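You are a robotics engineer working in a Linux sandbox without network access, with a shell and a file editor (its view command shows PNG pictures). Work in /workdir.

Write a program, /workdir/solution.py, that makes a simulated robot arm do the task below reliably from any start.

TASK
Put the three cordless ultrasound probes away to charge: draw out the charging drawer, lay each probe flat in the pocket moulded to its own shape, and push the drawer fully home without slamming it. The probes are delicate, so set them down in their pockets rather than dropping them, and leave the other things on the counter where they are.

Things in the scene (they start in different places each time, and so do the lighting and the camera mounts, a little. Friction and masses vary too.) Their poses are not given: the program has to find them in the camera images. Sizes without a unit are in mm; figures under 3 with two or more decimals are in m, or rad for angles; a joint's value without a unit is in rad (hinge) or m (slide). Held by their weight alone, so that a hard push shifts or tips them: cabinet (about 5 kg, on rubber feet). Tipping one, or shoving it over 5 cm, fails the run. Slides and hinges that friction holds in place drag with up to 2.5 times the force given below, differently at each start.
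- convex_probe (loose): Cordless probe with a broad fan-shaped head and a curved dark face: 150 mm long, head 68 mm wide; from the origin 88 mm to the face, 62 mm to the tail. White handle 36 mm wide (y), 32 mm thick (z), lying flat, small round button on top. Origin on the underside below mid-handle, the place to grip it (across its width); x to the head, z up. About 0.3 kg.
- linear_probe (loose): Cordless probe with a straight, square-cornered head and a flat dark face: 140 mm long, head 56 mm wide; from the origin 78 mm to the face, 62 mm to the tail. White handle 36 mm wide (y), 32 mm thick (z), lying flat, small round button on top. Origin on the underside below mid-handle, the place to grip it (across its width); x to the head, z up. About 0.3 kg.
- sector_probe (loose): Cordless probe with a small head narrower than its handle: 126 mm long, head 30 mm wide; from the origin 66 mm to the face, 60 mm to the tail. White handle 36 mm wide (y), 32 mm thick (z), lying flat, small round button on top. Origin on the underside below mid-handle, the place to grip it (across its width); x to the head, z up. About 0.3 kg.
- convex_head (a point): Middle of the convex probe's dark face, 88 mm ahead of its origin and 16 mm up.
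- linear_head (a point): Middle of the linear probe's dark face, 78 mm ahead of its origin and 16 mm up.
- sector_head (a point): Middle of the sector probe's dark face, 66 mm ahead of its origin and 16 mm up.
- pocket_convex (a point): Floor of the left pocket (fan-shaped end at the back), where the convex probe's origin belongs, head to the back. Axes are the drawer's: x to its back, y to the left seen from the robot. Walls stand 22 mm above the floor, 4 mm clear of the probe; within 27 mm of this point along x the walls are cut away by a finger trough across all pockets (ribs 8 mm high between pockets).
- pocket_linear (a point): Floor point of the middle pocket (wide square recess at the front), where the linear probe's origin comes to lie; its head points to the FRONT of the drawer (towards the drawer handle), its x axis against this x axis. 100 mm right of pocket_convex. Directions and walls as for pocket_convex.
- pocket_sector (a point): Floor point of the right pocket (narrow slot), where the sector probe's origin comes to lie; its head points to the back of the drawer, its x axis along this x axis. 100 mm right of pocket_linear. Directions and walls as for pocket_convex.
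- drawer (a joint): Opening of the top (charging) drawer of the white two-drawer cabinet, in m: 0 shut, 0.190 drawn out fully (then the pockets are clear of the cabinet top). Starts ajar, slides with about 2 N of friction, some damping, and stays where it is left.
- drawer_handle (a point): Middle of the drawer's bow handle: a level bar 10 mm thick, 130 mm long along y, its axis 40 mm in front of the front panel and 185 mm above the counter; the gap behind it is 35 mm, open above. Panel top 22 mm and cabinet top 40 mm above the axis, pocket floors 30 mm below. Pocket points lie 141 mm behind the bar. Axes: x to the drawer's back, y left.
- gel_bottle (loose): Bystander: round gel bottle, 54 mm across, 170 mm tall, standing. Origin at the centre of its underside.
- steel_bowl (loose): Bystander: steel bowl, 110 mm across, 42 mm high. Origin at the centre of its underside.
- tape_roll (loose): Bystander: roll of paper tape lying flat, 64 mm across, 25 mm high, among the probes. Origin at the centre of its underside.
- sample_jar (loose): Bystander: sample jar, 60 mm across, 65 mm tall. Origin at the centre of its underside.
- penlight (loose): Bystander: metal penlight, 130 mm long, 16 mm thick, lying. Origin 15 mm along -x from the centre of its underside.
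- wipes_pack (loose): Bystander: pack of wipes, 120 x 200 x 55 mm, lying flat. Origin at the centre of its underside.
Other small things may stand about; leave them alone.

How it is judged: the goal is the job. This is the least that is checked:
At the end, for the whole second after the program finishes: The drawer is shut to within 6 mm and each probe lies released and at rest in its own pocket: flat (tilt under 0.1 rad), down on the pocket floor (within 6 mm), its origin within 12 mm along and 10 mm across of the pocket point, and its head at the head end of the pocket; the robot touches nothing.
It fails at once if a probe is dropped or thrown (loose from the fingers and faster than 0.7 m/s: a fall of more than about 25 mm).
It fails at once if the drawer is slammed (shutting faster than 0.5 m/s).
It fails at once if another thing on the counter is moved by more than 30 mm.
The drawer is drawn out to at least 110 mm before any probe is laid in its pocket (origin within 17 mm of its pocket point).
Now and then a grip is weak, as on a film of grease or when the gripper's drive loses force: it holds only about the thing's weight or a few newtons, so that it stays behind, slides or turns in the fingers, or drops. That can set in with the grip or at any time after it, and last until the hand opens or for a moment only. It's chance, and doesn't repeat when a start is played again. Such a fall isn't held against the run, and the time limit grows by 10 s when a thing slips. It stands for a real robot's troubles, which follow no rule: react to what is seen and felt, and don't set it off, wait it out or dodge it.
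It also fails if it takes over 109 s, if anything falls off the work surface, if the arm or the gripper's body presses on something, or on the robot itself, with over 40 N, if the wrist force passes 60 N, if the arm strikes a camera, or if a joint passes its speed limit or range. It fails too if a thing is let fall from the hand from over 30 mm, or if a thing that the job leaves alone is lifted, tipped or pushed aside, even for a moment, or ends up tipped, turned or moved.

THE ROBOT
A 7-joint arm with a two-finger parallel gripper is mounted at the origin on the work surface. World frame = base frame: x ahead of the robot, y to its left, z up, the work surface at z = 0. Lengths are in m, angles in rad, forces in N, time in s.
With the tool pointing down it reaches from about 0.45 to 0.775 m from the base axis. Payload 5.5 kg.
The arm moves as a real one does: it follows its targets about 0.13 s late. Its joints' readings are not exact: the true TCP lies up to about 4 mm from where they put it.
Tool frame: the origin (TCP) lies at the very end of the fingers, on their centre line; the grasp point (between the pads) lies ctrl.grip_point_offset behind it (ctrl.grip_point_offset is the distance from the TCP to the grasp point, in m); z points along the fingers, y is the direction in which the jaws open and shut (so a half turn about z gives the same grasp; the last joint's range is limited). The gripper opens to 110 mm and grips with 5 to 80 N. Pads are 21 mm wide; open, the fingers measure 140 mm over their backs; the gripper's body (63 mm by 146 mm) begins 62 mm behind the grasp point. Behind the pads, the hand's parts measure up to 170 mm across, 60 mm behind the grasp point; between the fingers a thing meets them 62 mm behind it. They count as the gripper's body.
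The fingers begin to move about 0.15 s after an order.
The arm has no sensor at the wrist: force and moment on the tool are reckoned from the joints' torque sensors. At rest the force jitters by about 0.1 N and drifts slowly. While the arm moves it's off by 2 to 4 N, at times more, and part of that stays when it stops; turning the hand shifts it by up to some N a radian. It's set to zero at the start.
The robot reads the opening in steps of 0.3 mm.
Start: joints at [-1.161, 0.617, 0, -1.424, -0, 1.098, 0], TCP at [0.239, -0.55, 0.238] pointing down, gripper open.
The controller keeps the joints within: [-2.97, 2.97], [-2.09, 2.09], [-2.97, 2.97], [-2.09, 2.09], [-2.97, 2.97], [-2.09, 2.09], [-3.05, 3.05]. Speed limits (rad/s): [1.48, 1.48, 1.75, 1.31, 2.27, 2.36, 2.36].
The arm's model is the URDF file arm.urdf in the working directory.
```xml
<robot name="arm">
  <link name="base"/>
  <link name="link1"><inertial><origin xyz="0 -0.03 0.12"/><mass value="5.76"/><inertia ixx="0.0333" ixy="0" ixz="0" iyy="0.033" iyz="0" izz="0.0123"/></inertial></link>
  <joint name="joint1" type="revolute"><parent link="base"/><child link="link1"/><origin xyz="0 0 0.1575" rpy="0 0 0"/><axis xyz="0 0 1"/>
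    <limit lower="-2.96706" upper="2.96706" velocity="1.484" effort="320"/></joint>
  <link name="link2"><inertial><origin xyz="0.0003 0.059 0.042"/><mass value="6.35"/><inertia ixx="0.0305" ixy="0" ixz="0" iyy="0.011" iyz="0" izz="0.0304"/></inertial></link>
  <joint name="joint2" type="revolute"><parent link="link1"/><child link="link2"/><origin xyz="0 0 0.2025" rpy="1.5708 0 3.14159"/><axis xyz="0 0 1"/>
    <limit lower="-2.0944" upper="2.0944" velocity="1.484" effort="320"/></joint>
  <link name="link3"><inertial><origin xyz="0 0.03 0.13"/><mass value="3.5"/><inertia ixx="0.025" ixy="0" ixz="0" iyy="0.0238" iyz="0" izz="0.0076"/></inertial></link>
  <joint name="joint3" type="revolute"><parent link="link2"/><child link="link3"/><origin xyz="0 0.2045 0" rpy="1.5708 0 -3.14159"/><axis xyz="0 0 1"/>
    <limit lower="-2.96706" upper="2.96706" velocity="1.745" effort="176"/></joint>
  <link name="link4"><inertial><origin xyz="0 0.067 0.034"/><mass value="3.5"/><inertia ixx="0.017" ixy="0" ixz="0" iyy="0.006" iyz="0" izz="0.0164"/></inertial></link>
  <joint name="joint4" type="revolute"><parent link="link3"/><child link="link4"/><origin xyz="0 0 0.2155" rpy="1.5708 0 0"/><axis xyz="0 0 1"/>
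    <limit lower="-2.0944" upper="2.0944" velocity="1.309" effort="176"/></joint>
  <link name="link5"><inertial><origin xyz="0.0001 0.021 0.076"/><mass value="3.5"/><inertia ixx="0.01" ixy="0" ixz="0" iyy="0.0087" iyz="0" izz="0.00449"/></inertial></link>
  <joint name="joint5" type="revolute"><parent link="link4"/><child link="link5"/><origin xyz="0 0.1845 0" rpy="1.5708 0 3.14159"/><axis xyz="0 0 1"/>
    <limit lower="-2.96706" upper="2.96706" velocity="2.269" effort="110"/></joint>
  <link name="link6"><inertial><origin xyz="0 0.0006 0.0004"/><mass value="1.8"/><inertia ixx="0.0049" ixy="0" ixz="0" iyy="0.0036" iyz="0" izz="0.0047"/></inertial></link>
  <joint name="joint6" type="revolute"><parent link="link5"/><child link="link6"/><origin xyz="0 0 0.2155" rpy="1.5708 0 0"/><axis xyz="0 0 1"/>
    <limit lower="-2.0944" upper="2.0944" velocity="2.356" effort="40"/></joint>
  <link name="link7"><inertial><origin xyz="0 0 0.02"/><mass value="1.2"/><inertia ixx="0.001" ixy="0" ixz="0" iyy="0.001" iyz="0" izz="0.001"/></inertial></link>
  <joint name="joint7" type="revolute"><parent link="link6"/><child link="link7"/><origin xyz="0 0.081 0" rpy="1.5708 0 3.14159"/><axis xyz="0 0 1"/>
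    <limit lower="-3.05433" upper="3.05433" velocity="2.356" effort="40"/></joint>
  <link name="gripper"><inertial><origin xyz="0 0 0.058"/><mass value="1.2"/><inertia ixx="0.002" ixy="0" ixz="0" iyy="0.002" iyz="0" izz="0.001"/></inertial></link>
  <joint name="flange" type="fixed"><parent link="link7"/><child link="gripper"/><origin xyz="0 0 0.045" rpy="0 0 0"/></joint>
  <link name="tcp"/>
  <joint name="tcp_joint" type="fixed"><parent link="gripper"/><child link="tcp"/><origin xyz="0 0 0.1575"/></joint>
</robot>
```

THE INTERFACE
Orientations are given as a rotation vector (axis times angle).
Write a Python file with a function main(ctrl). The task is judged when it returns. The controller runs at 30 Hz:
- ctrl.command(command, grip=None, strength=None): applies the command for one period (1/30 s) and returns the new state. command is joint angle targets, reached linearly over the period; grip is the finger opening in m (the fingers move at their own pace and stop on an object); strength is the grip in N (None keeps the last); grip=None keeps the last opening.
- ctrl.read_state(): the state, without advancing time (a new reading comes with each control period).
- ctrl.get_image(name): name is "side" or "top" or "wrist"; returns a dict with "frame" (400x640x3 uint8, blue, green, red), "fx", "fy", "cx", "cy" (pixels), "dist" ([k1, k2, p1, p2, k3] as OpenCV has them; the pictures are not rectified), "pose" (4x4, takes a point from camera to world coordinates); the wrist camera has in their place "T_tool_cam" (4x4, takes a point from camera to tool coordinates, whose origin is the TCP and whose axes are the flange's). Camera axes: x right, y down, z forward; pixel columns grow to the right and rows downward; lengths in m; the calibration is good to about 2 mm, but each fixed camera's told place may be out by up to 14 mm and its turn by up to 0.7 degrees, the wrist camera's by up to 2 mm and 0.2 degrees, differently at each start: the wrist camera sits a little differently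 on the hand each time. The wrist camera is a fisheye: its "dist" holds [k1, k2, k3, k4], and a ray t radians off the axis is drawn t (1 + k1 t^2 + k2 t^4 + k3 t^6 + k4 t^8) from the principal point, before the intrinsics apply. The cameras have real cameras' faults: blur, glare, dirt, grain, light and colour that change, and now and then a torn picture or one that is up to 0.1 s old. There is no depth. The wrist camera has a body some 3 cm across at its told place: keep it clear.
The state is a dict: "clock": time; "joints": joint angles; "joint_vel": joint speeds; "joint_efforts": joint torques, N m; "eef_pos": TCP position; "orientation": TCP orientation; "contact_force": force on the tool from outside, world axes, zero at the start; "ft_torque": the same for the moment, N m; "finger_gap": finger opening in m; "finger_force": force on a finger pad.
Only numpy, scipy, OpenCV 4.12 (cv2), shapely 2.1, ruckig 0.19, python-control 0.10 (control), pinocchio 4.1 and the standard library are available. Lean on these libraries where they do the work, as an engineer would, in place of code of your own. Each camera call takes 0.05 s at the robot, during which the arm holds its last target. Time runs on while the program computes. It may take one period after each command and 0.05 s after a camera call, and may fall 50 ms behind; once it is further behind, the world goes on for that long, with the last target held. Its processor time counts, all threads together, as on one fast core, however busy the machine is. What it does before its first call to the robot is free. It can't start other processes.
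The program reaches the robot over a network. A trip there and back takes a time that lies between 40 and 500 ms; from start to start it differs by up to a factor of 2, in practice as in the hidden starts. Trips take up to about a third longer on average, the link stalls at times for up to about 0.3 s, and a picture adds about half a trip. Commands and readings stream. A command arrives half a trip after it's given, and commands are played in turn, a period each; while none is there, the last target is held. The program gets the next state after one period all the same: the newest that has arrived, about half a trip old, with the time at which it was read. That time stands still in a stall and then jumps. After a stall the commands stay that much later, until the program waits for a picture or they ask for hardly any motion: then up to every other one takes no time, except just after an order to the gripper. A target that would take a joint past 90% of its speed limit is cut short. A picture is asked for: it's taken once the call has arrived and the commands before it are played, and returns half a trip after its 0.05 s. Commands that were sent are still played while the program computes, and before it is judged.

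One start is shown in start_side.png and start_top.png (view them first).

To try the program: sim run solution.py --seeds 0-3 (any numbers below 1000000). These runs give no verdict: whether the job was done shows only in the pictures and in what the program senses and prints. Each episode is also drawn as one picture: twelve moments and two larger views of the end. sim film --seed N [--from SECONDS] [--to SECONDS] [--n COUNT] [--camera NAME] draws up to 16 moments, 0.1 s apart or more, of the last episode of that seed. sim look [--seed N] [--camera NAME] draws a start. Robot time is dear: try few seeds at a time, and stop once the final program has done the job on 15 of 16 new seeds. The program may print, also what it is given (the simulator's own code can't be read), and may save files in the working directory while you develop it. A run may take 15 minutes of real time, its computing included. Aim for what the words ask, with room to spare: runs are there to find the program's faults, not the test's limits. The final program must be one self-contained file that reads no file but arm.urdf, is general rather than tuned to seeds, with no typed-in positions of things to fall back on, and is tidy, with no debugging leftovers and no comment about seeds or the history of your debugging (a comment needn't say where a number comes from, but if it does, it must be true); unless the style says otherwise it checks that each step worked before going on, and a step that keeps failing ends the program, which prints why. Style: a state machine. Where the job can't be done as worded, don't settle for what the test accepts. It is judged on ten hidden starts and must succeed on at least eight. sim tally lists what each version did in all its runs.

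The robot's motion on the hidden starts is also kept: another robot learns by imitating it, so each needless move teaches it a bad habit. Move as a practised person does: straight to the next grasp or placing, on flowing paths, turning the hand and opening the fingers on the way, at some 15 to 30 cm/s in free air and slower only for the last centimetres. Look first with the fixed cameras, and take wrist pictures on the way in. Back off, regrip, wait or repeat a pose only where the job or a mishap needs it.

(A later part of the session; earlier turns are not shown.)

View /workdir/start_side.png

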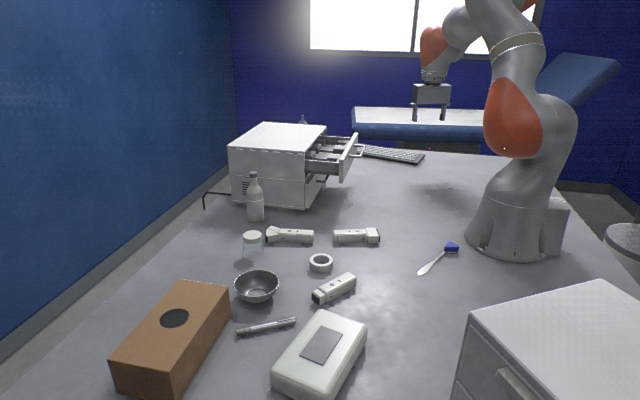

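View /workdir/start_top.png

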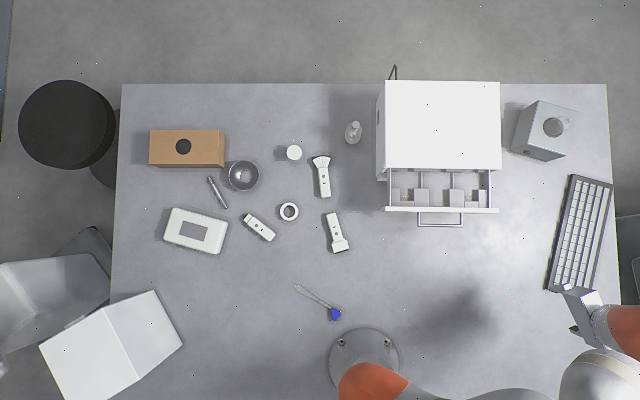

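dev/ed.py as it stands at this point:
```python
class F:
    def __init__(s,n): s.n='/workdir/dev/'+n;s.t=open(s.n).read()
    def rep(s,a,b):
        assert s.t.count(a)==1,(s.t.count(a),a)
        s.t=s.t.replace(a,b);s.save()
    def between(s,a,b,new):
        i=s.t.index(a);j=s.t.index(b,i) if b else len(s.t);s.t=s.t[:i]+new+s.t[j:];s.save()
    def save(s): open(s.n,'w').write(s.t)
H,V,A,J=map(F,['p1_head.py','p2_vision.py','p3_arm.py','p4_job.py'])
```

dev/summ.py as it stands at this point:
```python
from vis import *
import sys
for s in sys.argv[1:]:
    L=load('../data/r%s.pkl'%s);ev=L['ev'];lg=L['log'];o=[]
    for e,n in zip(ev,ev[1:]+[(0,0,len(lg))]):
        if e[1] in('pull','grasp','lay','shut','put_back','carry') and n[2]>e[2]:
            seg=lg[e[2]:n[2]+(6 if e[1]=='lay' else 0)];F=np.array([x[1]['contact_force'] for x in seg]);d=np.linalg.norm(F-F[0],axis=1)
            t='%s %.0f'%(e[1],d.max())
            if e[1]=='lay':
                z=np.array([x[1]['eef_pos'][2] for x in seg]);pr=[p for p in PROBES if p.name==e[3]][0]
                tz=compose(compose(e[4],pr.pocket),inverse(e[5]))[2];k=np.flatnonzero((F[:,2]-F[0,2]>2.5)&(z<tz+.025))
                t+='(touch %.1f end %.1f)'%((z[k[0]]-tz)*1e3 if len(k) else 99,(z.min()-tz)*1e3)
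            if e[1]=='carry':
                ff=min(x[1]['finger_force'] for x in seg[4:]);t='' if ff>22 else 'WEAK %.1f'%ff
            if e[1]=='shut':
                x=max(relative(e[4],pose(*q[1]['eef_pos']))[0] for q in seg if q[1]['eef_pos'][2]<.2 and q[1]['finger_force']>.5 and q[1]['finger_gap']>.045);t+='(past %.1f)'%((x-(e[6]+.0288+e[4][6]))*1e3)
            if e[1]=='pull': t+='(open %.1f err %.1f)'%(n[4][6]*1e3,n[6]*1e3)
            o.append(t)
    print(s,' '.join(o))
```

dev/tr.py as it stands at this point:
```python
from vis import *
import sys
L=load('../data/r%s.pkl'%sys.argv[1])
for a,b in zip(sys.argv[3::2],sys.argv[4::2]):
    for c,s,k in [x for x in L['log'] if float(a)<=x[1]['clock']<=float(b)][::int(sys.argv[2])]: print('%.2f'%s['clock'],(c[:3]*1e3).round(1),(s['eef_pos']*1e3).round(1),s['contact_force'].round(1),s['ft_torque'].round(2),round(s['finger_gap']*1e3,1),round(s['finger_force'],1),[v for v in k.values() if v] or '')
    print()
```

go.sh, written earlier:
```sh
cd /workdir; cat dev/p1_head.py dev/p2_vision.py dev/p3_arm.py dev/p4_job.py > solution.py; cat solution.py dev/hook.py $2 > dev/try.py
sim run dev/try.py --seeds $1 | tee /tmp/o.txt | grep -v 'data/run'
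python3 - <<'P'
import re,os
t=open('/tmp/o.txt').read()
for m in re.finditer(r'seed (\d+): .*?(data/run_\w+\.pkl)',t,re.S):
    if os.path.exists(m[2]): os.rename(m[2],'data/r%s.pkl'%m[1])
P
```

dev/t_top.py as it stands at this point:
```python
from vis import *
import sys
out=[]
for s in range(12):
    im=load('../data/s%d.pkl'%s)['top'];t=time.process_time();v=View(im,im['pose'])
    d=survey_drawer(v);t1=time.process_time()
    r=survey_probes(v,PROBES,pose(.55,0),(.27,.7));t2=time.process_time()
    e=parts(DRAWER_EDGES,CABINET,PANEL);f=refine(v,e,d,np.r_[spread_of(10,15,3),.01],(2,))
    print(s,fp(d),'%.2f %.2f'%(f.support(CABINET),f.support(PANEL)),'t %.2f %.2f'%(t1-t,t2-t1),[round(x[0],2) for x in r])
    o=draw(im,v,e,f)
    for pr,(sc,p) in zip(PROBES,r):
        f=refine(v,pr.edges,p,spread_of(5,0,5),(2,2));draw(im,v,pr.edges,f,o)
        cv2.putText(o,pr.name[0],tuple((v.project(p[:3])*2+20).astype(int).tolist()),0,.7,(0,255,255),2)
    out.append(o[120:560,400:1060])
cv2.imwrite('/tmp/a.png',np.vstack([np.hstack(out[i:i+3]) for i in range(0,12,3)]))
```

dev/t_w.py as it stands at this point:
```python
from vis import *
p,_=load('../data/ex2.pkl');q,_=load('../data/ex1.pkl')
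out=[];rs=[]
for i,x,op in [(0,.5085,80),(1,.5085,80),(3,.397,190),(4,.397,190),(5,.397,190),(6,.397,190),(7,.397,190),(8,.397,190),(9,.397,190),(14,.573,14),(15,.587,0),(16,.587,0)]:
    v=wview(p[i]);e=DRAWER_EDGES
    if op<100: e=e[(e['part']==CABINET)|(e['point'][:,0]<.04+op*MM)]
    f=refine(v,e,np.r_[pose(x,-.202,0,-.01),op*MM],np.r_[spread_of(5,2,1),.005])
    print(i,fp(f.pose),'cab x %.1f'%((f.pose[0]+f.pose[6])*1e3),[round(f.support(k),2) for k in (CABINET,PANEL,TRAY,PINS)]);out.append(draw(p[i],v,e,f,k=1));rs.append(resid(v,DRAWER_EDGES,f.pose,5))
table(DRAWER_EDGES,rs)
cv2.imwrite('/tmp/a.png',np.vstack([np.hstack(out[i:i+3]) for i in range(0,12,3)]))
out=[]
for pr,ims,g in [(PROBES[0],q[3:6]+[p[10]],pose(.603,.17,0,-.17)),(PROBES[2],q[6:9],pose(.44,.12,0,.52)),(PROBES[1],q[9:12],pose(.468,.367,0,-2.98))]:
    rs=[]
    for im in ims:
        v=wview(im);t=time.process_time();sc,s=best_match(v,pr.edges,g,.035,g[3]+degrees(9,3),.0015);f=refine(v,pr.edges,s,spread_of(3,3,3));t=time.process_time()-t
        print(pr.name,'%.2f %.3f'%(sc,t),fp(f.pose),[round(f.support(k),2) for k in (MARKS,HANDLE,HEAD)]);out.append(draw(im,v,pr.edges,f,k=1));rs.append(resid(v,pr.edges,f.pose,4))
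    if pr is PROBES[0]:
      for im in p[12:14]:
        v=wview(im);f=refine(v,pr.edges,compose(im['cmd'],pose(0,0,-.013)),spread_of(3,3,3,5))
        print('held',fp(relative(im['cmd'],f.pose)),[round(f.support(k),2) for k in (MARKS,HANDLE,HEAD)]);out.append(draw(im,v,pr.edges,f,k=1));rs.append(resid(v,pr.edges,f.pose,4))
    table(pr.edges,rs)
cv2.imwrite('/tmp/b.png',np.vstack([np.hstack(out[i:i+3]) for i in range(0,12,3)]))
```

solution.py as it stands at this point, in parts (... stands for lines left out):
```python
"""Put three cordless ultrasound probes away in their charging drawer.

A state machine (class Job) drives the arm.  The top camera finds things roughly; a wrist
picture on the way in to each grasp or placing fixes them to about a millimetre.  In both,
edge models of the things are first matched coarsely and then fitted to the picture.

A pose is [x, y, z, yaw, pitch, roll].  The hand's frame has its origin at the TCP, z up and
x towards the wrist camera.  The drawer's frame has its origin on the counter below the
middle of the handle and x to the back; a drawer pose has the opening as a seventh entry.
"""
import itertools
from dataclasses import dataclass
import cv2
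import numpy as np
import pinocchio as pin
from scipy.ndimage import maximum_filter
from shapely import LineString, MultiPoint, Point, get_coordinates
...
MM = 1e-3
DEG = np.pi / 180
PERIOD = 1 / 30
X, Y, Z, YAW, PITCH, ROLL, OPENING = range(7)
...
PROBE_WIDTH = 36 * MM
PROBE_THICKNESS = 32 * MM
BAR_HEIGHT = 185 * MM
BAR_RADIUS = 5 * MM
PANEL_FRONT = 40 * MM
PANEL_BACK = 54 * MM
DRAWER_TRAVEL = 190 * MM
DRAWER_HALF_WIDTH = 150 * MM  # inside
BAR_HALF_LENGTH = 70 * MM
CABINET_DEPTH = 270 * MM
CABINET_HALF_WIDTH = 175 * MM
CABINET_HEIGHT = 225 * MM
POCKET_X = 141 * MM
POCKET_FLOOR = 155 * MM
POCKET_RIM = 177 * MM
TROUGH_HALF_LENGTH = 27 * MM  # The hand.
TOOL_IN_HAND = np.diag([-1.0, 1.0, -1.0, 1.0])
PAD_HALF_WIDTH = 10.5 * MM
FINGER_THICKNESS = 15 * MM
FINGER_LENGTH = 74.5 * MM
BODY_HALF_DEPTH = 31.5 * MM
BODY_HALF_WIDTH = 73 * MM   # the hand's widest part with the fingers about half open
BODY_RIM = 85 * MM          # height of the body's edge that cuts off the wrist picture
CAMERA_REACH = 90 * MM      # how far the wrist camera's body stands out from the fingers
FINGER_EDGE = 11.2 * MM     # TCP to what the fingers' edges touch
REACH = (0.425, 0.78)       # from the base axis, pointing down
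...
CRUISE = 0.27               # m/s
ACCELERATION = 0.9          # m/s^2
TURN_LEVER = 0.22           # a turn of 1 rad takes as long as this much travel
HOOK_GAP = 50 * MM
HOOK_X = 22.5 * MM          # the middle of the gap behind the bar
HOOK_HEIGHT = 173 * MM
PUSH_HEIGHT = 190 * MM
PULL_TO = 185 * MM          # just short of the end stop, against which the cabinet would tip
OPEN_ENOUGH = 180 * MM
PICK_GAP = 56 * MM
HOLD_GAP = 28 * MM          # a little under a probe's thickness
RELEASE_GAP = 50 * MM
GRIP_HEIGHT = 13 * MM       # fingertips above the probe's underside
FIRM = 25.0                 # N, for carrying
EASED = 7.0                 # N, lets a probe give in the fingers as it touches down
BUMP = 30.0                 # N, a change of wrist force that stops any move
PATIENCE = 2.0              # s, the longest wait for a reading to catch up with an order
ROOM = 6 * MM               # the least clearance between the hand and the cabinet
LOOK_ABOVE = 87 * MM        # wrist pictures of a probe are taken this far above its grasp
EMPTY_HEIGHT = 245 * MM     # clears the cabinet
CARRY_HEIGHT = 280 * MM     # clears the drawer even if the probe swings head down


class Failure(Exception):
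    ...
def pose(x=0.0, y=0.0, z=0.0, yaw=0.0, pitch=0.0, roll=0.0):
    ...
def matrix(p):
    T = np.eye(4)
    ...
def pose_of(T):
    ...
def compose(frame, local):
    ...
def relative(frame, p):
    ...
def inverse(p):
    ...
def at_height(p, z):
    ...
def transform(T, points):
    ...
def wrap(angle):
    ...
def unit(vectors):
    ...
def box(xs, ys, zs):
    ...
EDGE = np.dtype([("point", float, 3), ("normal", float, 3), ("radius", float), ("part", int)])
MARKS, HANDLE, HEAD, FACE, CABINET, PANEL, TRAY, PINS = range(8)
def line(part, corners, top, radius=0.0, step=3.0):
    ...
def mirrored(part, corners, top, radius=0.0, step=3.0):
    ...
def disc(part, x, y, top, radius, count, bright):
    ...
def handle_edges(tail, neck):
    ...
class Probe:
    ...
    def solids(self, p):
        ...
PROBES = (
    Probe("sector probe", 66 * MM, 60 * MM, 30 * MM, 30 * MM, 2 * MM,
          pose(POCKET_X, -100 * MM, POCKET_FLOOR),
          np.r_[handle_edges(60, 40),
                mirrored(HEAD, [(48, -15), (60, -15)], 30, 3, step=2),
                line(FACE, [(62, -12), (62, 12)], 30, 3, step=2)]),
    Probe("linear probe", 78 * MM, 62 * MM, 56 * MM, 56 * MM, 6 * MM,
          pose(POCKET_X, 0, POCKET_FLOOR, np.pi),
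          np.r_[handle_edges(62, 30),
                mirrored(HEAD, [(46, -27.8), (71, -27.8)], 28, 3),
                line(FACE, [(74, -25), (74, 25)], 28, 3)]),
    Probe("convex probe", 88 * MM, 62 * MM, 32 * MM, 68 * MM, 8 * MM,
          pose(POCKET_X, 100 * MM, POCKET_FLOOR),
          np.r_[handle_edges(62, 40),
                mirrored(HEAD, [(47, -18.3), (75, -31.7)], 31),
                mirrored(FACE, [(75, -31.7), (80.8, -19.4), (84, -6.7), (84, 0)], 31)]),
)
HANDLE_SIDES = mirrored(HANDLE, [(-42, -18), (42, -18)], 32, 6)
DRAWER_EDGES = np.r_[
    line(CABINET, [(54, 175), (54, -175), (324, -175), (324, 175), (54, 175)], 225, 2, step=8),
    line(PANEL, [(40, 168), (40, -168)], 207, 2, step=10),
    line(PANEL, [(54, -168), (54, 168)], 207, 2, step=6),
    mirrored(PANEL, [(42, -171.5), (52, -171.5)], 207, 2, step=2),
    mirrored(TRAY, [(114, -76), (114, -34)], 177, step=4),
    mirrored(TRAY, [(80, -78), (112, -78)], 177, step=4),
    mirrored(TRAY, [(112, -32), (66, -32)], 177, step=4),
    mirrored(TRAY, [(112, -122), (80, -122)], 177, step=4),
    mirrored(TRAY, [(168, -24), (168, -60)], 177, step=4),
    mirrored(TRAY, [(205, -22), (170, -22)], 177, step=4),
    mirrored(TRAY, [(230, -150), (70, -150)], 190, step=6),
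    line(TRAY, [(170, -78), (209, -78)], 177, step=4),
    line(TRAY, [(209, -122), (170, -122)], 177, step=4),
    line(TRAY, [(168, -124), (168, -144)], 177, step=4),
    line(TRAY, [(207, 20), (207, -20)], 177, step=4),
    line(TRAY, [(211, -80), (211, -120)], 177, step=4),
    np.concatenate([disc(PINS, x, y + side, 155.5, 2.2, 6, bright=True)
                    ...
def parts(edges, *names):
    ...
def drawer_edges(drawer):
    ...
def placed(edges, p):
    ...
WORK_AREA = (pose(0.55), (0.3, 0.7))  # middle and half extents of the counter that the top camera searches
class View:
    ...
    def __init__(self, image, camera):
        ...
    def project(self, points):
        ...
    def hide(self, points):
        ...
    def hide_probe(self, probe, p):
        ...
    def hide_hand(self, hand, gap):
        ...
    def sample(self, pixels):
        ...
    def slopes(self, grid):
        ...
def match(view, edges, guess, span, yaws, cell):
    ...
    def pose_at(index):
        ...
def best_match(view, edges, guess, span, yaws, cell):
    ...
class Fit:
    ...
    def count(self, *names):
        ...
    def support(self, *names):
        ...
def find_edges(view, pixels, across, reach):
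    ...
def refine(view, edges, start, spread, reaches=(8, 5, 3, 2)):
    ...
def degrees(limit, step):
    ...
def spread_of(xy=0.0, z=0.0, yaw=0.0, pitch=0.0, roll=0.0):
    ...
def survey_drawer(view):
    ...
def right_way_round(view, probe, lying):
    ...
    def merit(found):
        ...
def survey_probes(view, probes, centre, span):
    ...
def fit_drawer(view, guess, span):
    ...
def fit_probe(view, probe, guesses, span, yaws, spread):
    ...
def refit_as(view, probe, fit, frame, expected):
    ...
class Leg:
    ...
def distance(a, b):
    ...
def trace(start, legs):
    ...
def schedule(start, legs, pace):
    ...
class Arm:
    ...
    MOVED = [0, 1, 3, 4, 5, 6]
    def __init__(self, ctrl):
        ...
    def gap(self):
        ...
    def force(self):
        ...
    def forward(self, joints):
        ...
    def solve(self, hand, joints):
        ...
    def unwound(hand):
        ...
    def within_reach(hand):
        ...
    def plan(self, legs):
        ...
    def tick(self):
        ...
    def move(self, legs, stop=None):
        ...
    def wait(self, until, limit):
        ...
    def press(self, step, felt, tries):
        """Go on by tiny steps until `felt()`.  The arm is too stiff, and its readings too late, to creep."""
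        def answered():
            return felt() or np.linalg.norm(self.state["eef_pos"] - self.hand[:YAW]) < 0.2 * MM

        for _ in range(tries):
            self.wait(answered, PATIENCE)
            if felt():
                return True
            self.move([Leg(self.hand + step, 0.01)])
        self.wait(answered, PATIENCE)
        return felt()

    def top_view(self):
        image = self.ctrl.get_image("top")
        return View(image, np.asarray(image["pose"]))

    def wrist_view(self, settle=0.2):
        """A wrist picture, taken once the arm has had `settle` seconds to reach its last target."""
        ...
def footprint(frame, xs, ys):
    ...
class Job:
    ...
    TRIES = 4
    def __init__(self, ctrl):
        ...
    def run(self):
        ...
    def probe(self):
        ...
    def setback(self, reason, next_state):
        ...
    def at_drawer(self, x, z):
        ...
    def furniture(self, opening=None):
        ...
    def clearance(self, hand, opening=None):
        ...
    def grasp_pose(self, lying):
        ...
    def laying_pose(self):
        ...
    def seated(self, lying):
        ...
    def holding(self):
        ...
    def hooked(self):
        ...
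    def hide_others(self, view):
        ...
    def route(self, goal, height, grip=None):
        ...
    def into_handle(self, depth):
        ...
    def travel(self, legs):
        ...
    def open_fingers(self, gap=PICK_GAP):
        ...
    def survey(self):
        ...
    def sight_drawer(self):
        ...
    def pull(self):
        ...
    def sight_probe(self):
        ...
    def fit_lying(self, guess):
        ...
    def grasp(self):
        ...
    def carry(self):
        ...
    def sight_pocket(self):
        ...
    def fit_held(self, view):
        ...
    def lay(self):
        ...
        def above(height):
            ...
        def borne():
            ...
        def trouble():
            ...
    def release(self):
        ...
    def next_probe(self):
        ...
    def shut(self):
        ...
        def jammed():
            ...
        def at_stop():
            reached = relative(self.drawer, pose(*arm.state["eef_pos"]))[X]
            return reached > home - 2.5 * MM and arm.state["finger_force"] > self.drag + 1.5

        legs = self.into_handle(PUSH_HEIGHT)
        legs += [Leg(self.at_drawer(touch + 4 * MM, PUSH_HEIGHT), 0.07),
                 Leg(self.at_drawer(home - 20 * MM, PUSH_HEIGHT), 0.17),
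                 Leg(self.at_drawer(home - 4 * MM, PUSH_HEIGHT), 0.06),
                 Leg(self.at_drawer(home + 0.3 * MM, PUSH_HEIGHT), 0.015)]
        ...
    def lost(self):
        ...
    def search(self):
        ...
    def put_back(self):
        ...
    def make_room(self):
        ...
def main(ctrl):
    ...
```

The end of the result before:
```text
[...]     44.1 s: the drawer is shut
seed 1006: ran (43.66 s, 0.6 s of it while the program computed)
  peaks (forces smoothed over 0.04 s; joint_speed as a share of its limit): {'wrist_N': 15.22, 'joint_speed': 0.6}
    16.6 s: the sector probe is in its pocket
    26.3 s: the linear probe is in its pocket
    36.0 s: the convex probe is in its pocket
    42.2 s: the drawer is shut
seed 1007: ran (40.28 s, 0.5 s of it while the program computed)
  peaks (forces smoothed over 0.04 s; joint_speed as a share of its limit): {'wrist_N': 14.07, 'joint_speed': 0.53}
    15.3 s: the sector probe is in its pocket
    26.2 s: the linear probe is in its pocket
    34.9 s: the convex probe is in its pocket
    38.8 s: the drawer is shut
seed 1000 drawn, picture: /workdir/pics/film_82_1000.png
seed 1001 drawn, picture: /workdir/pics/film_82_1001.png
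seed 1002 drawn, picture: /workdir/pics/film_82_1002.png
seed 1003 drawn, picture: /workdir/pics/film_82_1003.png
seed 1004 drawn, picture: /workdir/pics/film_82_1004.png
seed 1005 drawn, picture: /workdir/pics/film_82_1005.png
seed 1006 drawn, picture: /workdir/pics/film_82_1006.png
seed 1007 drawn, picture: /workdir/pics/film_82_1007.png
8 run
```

```bash
cd /workdir/dev; python3 - <<'E'
from ed import *
H.rep("27 * MM  # The hand.\n","27 * MM\n\n# The hand.\n")
H.rep("just short of the end stop, against which the cabinet would tip","just short of the end stop, so as not to tug at the cabinet")
H.rep("fixes them to about a millimetre.  In both,","fixes them closely.  In both,")
A.between("        def answered():","    def top_view",'''        def answer():
            due = self.state["clock"] + REPLY_TIME
            self.wait(lambda: felt() or self.state["clock"] > due
                      or np.linalg.norm(self.state["eef_pos"] - self.hand[:YAW]) < 0.2 * MM, PATIENCE)
            return felt()

        for _ in range(tries):
            if answer():
                return True
            self.move([Leg(self.hand + step, 0.01)])
        return answer()

''')
H.rep("PATIENCE =","REPLY_TIME = 0.5            # s, for a small step to show in the readings\nPATIENCE =")
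E
bash go.sh 1002 | grep -v drawn; python3 summ.py 1002; python3 tr.py 1002 2 38 41 | cut -c1-110 | head -32
```

```text
seed 1002: ran (41.85 s, 0.71 s of it while the program computed)
  peaks (forces smoothed over 0.04 s; joint_speed as a share of its limit): {'wrist_N': 16.42, 'joint_speed': 0.47}
  printed:
    15.1 s: the sector probe is in its pocket
    26.1 s: the linear probe is in its pocket
    35.5 s: the convex probe is in its pocket
    40.4 s: the drawer is shut
1 run
1002 pull 14(open 184.9 err -0.1) grasp 9  lay 17(touch 0.8 end 0.2) grasp 2  lay 18(touch 0.6 end 0.2) grasp 3  lay 18(touch -0.2 end -1.0) shut 15(past 0.4)
38.02 [ 593.8 -241.4  192.1] [ 543.3 -233.8  192.2] [-6.1  5.6  5.5] [0.6  1.06 0.01] 49.8 3.3 
38.08 [ 598.6 -242.1  192.1] [ 554.5 -235.5  192.3] [-6.7  6.1  6.9] [0.57 1.1  0.01] 50.2 3.3 
38.15 [ 602.6 -242.7  192.1] [ 565.7 -237.2  192.3] [-7.1  6.1  7. ] [0.62 1.07 0.01] 50.2 3.2 
38.21 [ 606.5 -243.3  192.1] [ 575.2 -238.6  192.3] [-6.6  5.   6.2] [ 0.54  0.93 -0.  ] 50.2 2.9 
38.27 [ 610.1 -243.8  192.1] [ 584.7 -240.   192.2] [-3.6  4.2  4.2] [0.43 0.72 0.04] 50.2 2.5 
38.33 [ 612.1 -244.1  192.1] [ 591.2 -241.   192.2] [-4.1  4.3  4. ] [0.38 0.72 0.03] 50.2 2.4 
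38.41 [ 613.2 -244.3  192.1] [ 597.4 -241.9  192.2] [-5.7  4.8  5.4] [0.39 0.84 0.02] 50.2 2.5 
38.48 [ 614.2 -244.4  192.1] [ 602.5 -242.7  192.2] [-5.4  5.6  5.8] [0.46 0.85 0.03] 50.2 2.6 
38.53 [ 615.  -244.6  192.1] [ 605.5 -243.1  192.2] [-5.4  5.8  5.7] [0.48 0.79 0.01] 50.2 2.4 
38.58 [ 615.4 -244.6  192.1] [ 608.1 -243.5  192.2] [-4.9  5.2  5.3] [0.45 0.73 0.02] 50.2 2.3 
38.67 [ 615.4 -244.6  192.1] [ 611.3 -244.   192.2] [-5.3  4.7  4.9] [0.45 0.72 0.03] 50.2 2.3 
38.73 [ 615.4 -244.6  192.1] [ 612.4 -244.1  192.2] [-5.7  4.5  4.8] [0.47 0.74 0.03] 50.2 2.3 
38.81 [ 615.4 -244.6  192.1] [ 613.8 -244.3  192.2] [-6.   4.6  4.8] [0.47 0.75 0.02] 50.2 2.3 
38.87 [ 615.4 -244.6  192.1] [ 614.5 -244.4  192.2] [-5.9  4.7  4.6] [0.49 0.73 0.02] 50.2 2.2 
38.95 [ 615.4 -244.6  192.1] [ 615.  -244.5  192.2] [-5.9  5.   4.6] [0.49 0.73 0.01] 50.2 2.2 
38.99 [ 615.4 -244.6  192.1] [ 615.1 -244.5  192.2] [-6.   5.   4.4] [0.5  0.74 0.01] 50.2 2.2 
39.03 [ 615.4 -244.6  192.1] [ 615.2 -244.5  192.2] [-6.2  5.1  4.4] [0.5  0.74 0.01] 50.2 2.3 
39.03 [ 615.4 -244.6  192.1] [ 615.2 -244.5  192.2] [-6.2  5.1  4.4] [0.5  0.74 0.01] 50.2 2.3 
39.03 [ 615.4 -244.6  192.1] [ 615.2 -244.5  192.2] [-6.2  5.1  4.4] [0.5  0.74 0.01] 50.2 2.3 
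39.27 [ 615.4 -244.6  192.1] [ 615.3 -244.6  192.2] [-6.2  5.   4.3] [0.51 0.75 0.01] 50.2 2.3 
39.33 [ 615.5 -244.6  192.1] [ 615.3 -244.5  192.2] [-6.2  5.1  4.3] [0.51 0.74 0.01] 50.2 2.3 
39.41 [ 615.8 -244.7  192.1] [ 615.3 -244.5  192.2] [-6.1  5.   4.3] [0.5  0.75 0.01] 50.2 2.3 
39.47 [ 616.  -244.7  192.1] [ 615.3 -244.6  192.2] [-6.1  5.1  4.3] [0.5  0.75 0.01] 50.2 2.3 
39.54 [ 616.  -244.7  192.1] [ 615.3 -244.6  192.2] [-6.2  5.1  4.3] [0.51 0.75 0.01] 50.2 2.3 
39.61 [ 616.  -244.7  192.1] [ 615.3 -244.6  192.2] [-6.2  5.2  4.2] [0.51 0.76 0.01] 50.2 2.3 
39.68 [ 616.  -244.7  192.1] [ 615.4 -244.6  192.2] [-8.   5.6  5.4] [0.6  1.1  0.07] 50.2 3.3 
39.74 [ 616.  -244.7  192.1] [ 615.5 -244.6  192.2] [-10.2   5.8   6.8] [0.7  1.49 0.1 ] 50.2 4.4 
39.78 [ 615.  -244.6  192.1] [ 615.5 -244.6  192.2] [-11.1   5.9   7.4] [0.74 1.66 0.12] 50.2 4.8 
39.88 [ 612.2 -244.1  193.1] [ 615.5 -244.6  192.2] [-12.    6.2   7.8] [0.78 1.81 0.13] 50.2 5.3 
39.95 [ 609.4 -243.7  197.6] [ 615.5 -244.6  192.2] [-11.9   6.2   7.8] [0.77 1.8  0.12] 50.2 5.2 
40.02 [ 606.4 -243.3  206.3] [ 615.4 -244.6  192.2] [-6.4  4.8  4.4] [0.46 0.8  0.01] 50.2 2.4 
40.07 [ 602.7 -242.7  217.5] [ 615.  -244.6  192.2] [-0.7  3.7 -1.2] [ 0.07 -0.06 -0.15] 50.2 0.0
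```

```bash
cd /workdir/dev; python3 - <<'E'
from ed import *
J.rep("home + 0.3 * MM","home + 0.6 * MM")
E
cd ..; cat dev/p1_head.py dev/p2_vision.py dev/p3_arm.py dev/p4_job.py > solution.py; awk 'length>120' solution.py; md5sum solution.py
sim run solution.py --seeds 2000-2007 > /tmp/f1.txt;  sim run solution.py --seeds 2008-2015 >> /tmp/f1.txt; python3 - <<'E'
import re
t=open('/tmp/f1.txt').read()
for b in re.split(r'(?m)^(?=seed \d+: )',t)[1:]:
    L=b.split('\n');print(L[0][:26],re.search(r'\{.*\}',b)[0],'| in pocket:',b.count('is in its pocket'),'|',[l.strip() for l in L[2:] if l.startswith('    ') and 'is in its pocket' not in l], re.findall(r'([\d.]+) s: the convex probe is in',b))
print(re.findall(r'picture: (\S+)',t)[::8])
E
```

```text
9eba74136e58b04acb4592fdc864867d  solution.py
seed 2000: ran (42.75 s, 0 {'wrist_N': 15.83, 'joint_speed': 0.56} | in pocket: 3 | ['41.2 s: the drawer is shut'] ['36.9']
seed 2001: ran (44.03 s, 0 {'wrist_N': 15.6, 'joint_speed': 0.44} | in pocket: 3 | ['42.4 s: the drawer is shut'] ['38.3']
seed 2002: ran (42.3 s, 0. {'wrist_N': 14.36, 'joint_speed': 0.55} | in pocket: 3 | ['40.8 s: the drawer is shut'] ['36.6']
seed 2003: ran (44.22 s, 0 {'wrist_N': 20.03, 'joint_speed': 0.49} | in pocket: 3 | ["25.4 s: the linear probe did not come down on its pocket's floor", '42.4 s: the drawer is shut'] ['38.2']
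seed 2004: ran (42.41 s, 0 {'wrist_N': 20.49, 'joint_speed': 0.53} | in pocket: 3 | ['40.9 s: the drawer is shut'] ['36.7']
seed 2005: ran (42.0 s, 0. {'wrist_N': 22.75, 'joint_speed': 0.47} | in pocket: 3 | ['40.5 s: the drawer is shut'] ['36.5']
seed 2006: ran (40.0 s, 0. {'wrist_N': 15.87, 'joint_speed': 0.57} | in pocket: 3 | ['38.6 s: the drawer is shut'] ['34.5']
seed 2007: ran (44.78 s, 0 {'wrist_N': 15.24, 'joint_speed': 0.51} | in pocket: 3 | ['11.6 s: the sector probe slipped out of the fingers', '43.2 s: the drawer is shut'] ['39.2']
seed 2008: ran (40.41 s, 0 {'wrist_N': 15.87, 'joint_speed': 0.47} | in pocket: 3 | ['38.9 s: the drawer is shut'] ['34.9']
seed 2009: ran (40.43 s, 0 {'wrist_N': 14.67, 'joint_speed': 0.45} | in pocket: 3 | ['38.9 s: the drawer is shut'] ['34.9']
seed 2010: ran (41.37 s, 0 {'wrist_N': 23.21, 'joint_speed': 0.5} | in pocket: 3 | ['39.8 s: the drawer is shut'] ['35.6']
seed 2011: ran (40.68 s, 0 {'wrist_N': 25.55, 'joint_speed': 0.59} | in pocket: 3 | ['39.1 s: the drawer is shut'] ['35.1']
seed 2012: ran (42.32 s, 0 {'wrist_N': 18.55, 'joint_speed': 0.61} | in pocket: 3 | ['40.8 s: the drawer is shut'] ['36.6']
seed 2013: ran (43.23 s, 0 {'wrist_N': 21.22, 'joint_speed': 0.55} | in pocket: 3 | ['41.7 s: the drawer is shut'] ['37.4']
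seed 2014: ran (40.68 s, 0 {'wrist_N': 21.59, 'joint_speed': 0.58} | in pocket: 3 | ['39.2 s: the drawer is shut'] ['35.1']
seed 2015: ran (40.49 s, 0 {'wrist_N': 13.91, 'joint_speed': 0.59} | in pocket: 3 | ['39.0 s: the drawer is shut'] ['34.7']
['/workdir/pics/film_91_2000.png', '/workdir/pics/film_99_2008.png']
```

```bash
cd /workdir; sim film --seed 2003 --from 22.6 --to 28.8 --n 16 --camera wrist; sim film --seed 2000 --from 0 --to 42.7 --n 2 --camera top; sim film --seed 2000 --from 37.3 --to 37.6 --n 2 --camera wrist; python3 -c "
import cv2,glob
for f in sorted(glob.glob('pics/part*')): print(f,cv2.imread(f).shape)"
```

```text
picture: /workdir/pics/part_0_2003.png
picture: /workdir/pics/part_1_2000.png
picture: /workdir/pics/part_2_2000.png
pics/part_0_2003.png (900, 1200, 3)
pics/part_1_2000.png (450, 1200, 3)
pics/part_2_2000.png (450, 1200, 3)
```

View /workdir/pics/part_0_2003.png

```bash
cd /workdir; python3 - <<'E'
import re,subprocess,cv2,numpy as np
t=open('/tmp/f1.txt').read();A=[];B=[]
def film(s,a,b,cam):
    o=subprocess.run(f'sim film --seed {s} --from {a} --to {b} --n 2 --camera {cam}',shell=True,capture_output=True,text=True).stdout
    im=cv2.imread(re.search(r'picture: (\S+)',o)[1]);return im[:,:600],im[:,600:]
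for b in re.split(r'(?m)^(?=seed \d+: )',t)[1:]:
    s=int(b[5:9]);T=float(re.search(r'ran \(([\d.]+)',b)[1]);c=float(re.search(r'([\d.]+) s: the convex probe is in',b)[1])
    a,e=film(s,0,T-.05,'top');g=lambda x:cv2.cvtColor(x,6)
    A.append(np.dstack([g(a),g(a),g(e)])[60:330,20:520])
    w,z=film(s,c+1.0,T-.05,'wrist');x=np.hstack([cv2.resize(w,(400,300)),cv2.resize(z[:225],(400,150))[:,100:300].repeat(2,0)]);cv2.putText(x,str(s),(5,290),0,.7,(0,255,255),2);B.append(x)
cv2.imwrite('/tmp/a.png',np.vstack([np.hstack(A[i:i+4]) for i in range(0,16,4)]))
cv2.imwrite('/tmp/b.png',np.vstack([np.hstack(B[i:i+4]) for i in range(0,16,4)]))
E
```

View /tmp/a.png

View /tmp/b.png

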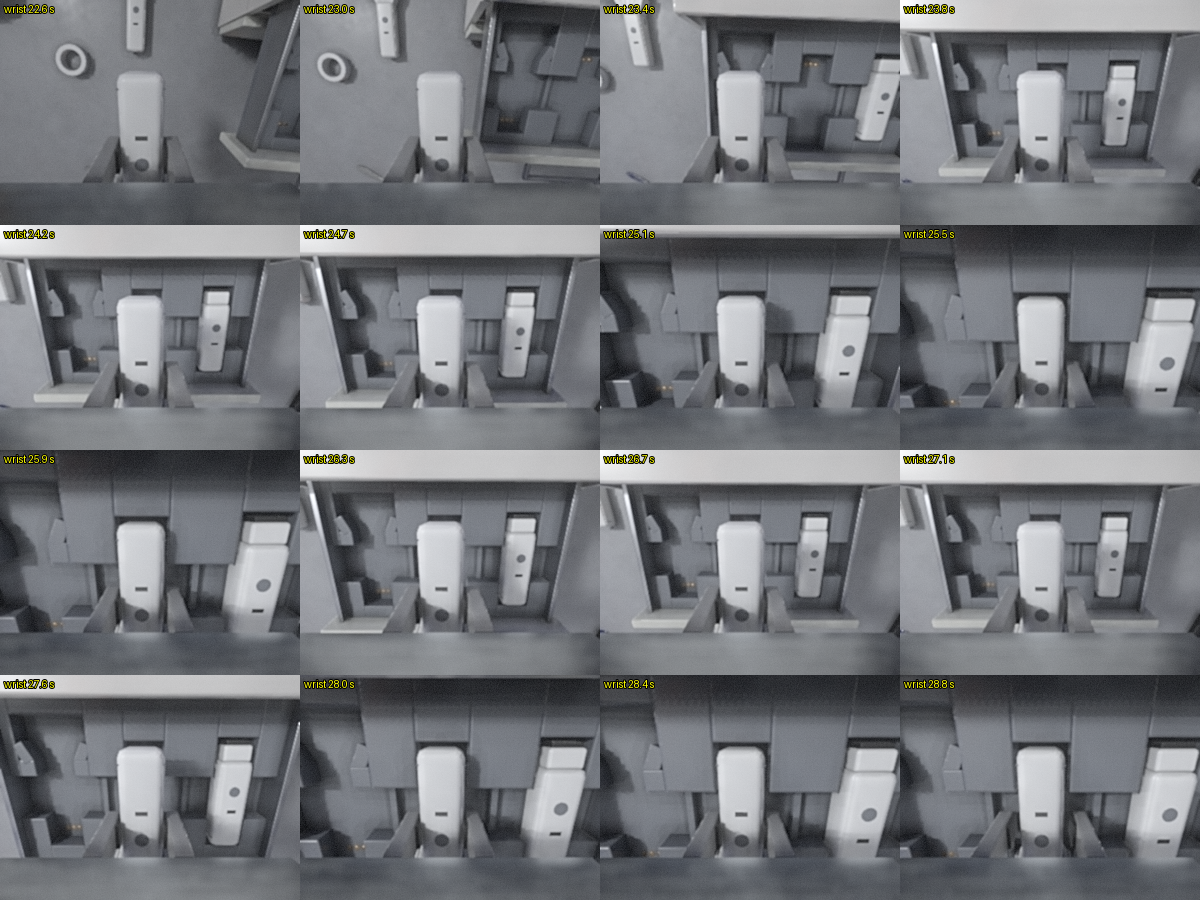

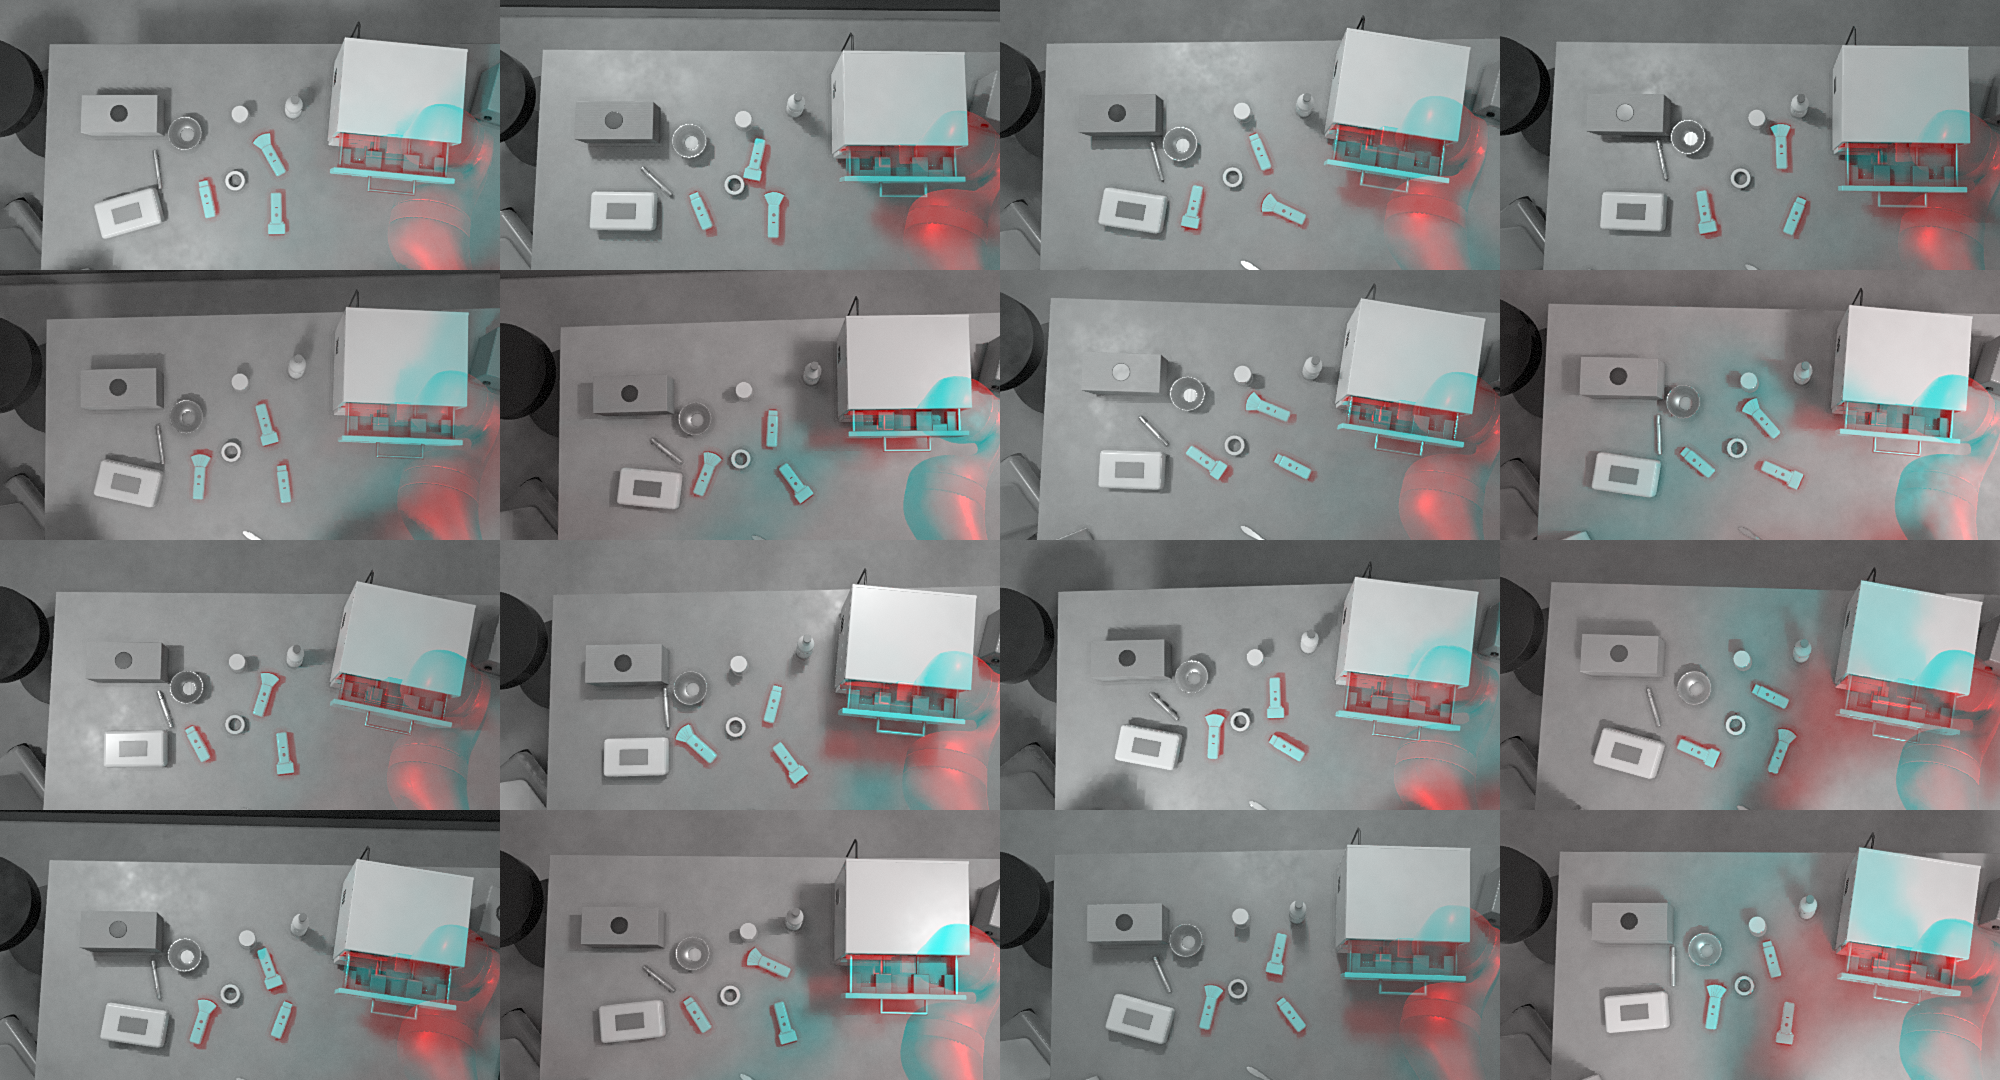

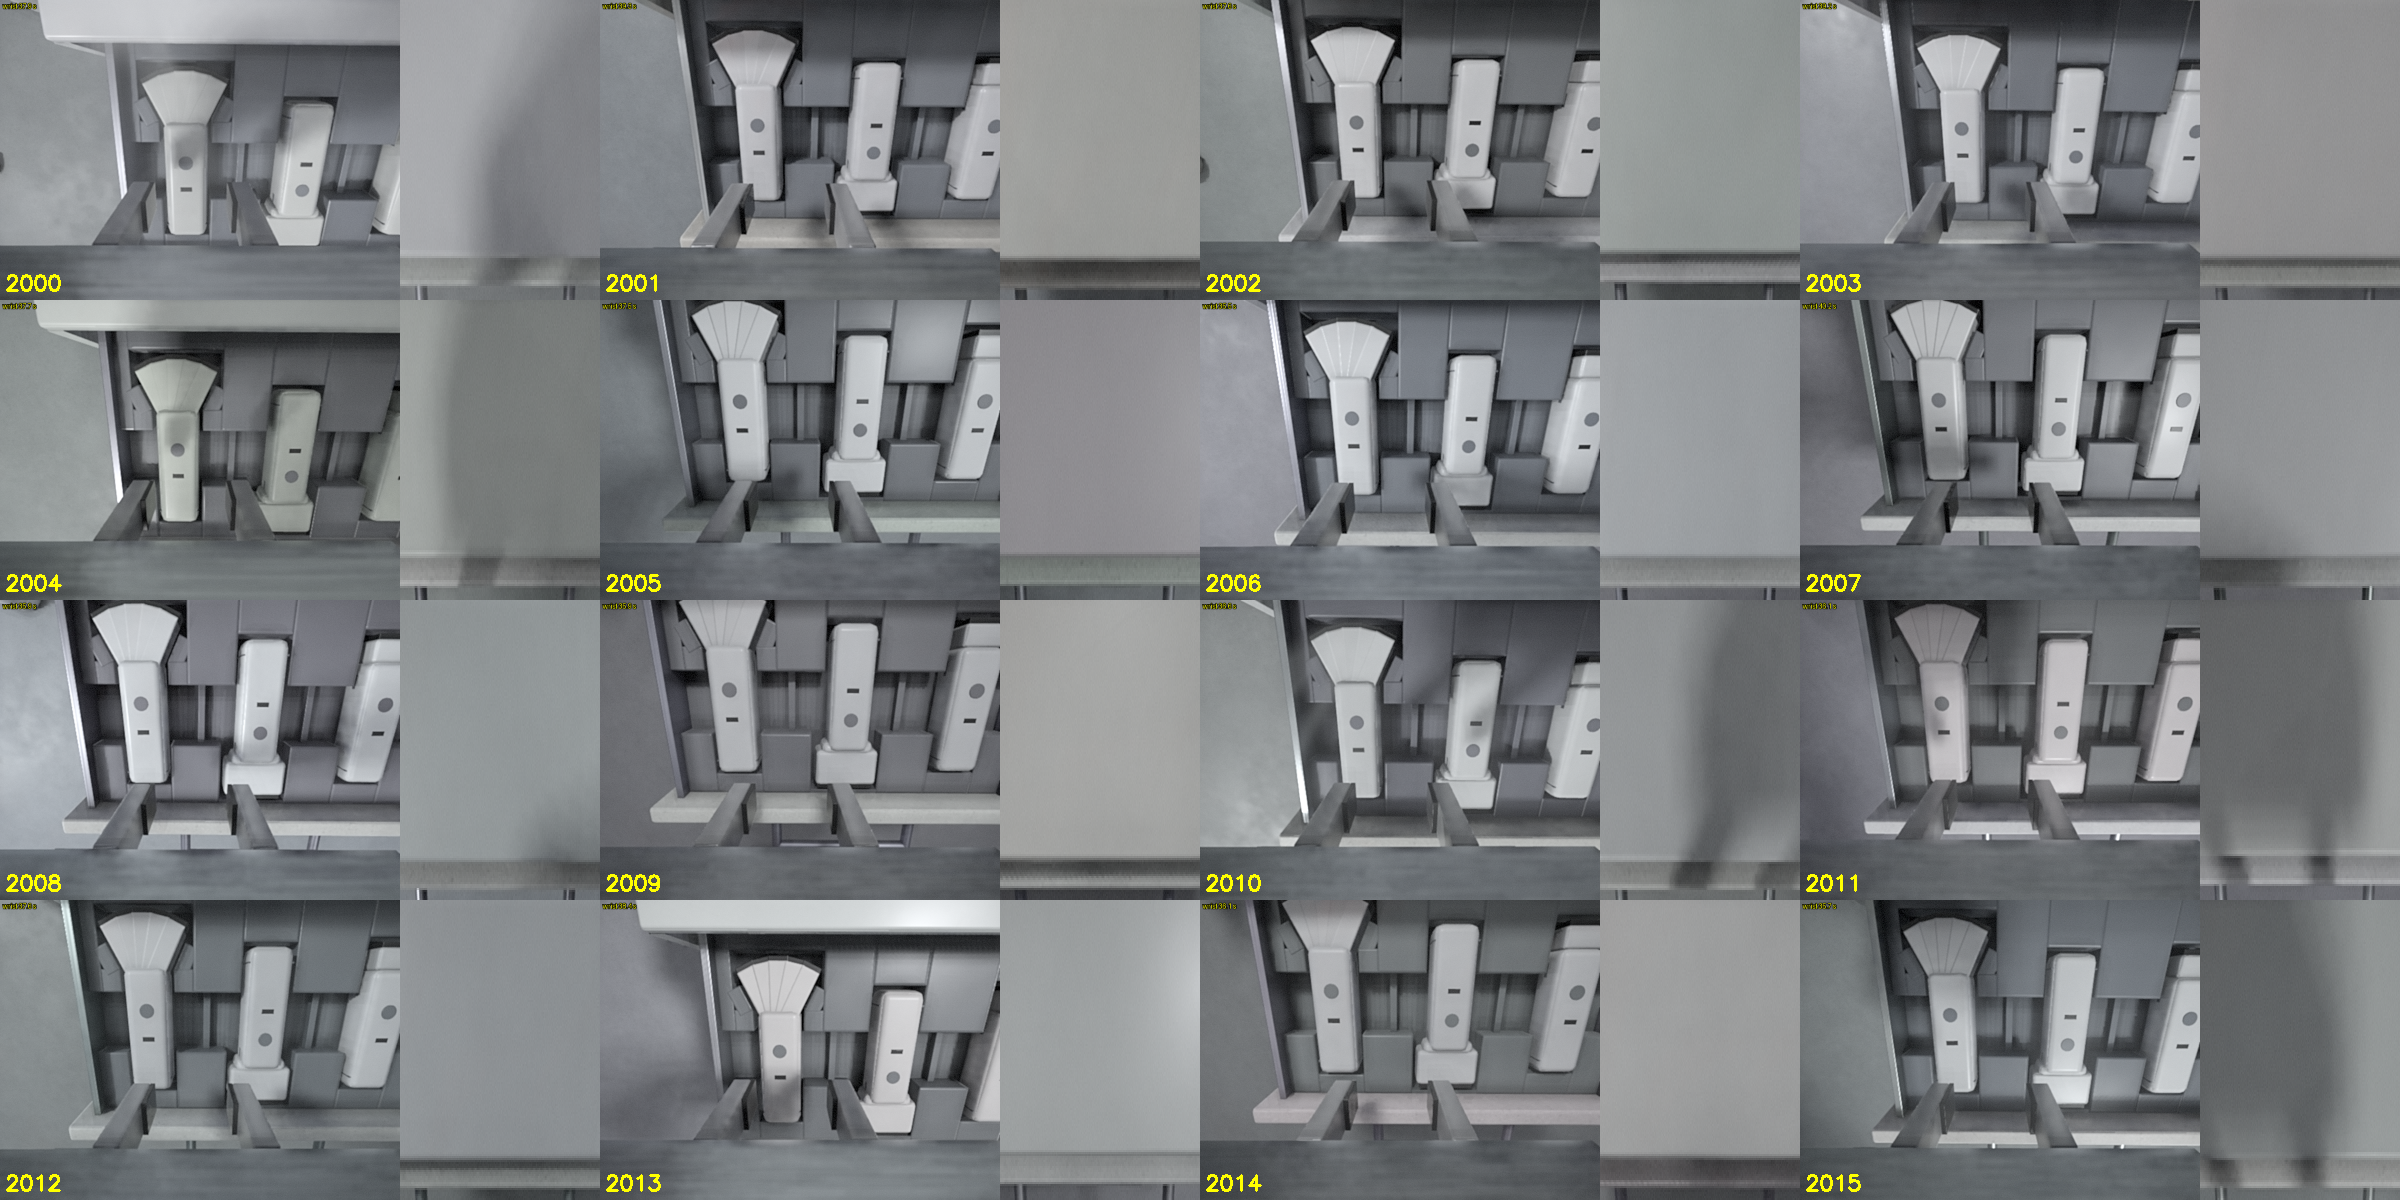

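```bash
cd /workdir; md5sum solution.py; sim tally | tail -25; grep -n -i -E 'seed|pickle|open\(|debug' solution.py; rm -rf data dev/pics dev/__pycache__; ls
```

```text
9eba74136e58b04acb4592fdc864867d  solution.py
versions 1-9: 57 runs
version 10, dev/try.py: 1 runs, on seeds 7; peak wrist force 13 N, highest fall 108 mm, largest shift of a thing to be left alone 2 mm
version 11, dev/try.py: 1 runs, on seeds 7; peak wrist force 10 N, highest fall 0 mm, largest shift of a thing to be left alone 0 mm
version 12, dev/try.py: 2 runs, on seeds 7-8; peak wrist force 101 N, highest fall 86 mm, largest shift of a thing to be left alone 0 mm
version 13, dev/try.py: 1 runs, on seeds 10; peak wrist force 16 N, highest fall 20 mm, largest shift of a thing to be left alone 0 mm
version 14, dev/try.py: 1 runs, on seeds 10; peak wrist force 15 N, highest fall 0 mm, largest shift of a thing to be left alone 0 mm
version 15, dev/try.py: 8 runs, on seeds 12-19; peak wrist force 19 N, highest fall 0 mm, largest shift of a thing to be left alone 0 mm
version 16, dev/try.py: 1 runs, on seeds 7; peak wrist force 14 N, highest fall 0 mm, largest shift of a thing to be left alone 0 mm
version 17, dev/try.py: 1 runs, on seeds 13; peak wrist force 13 N, highest fall 62 mm, largest shift of a thing to be left alone 0 mm
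version 18, dev/try.py: 1 runs, on seeds 13; peak wrist force 24 N, highest fall 3 mm, largest shift of a thing to be left alone 0 mm
version 19, solution.py: 8 runs, on seeds 1000-1007; peak wrist force 19 N, highest fall 0 mm, largest shift of a thing to be left alone 0 mm
version 20, dev/try.py: 1 runs, on seeds 1002; peak wrist force 16 N, highest fall 0 mm, largest shift of a thing to be left alone 0 mm
version 21, solution.py as it stands: 16 runs, on seeds 2000-2015; peak wrist force 26 N, highest fall 0 mm, largest shift of a thing to be left alone 0 mm
arm.urdf
dev
pics
solution.py
start_side.png
start_top.png
```

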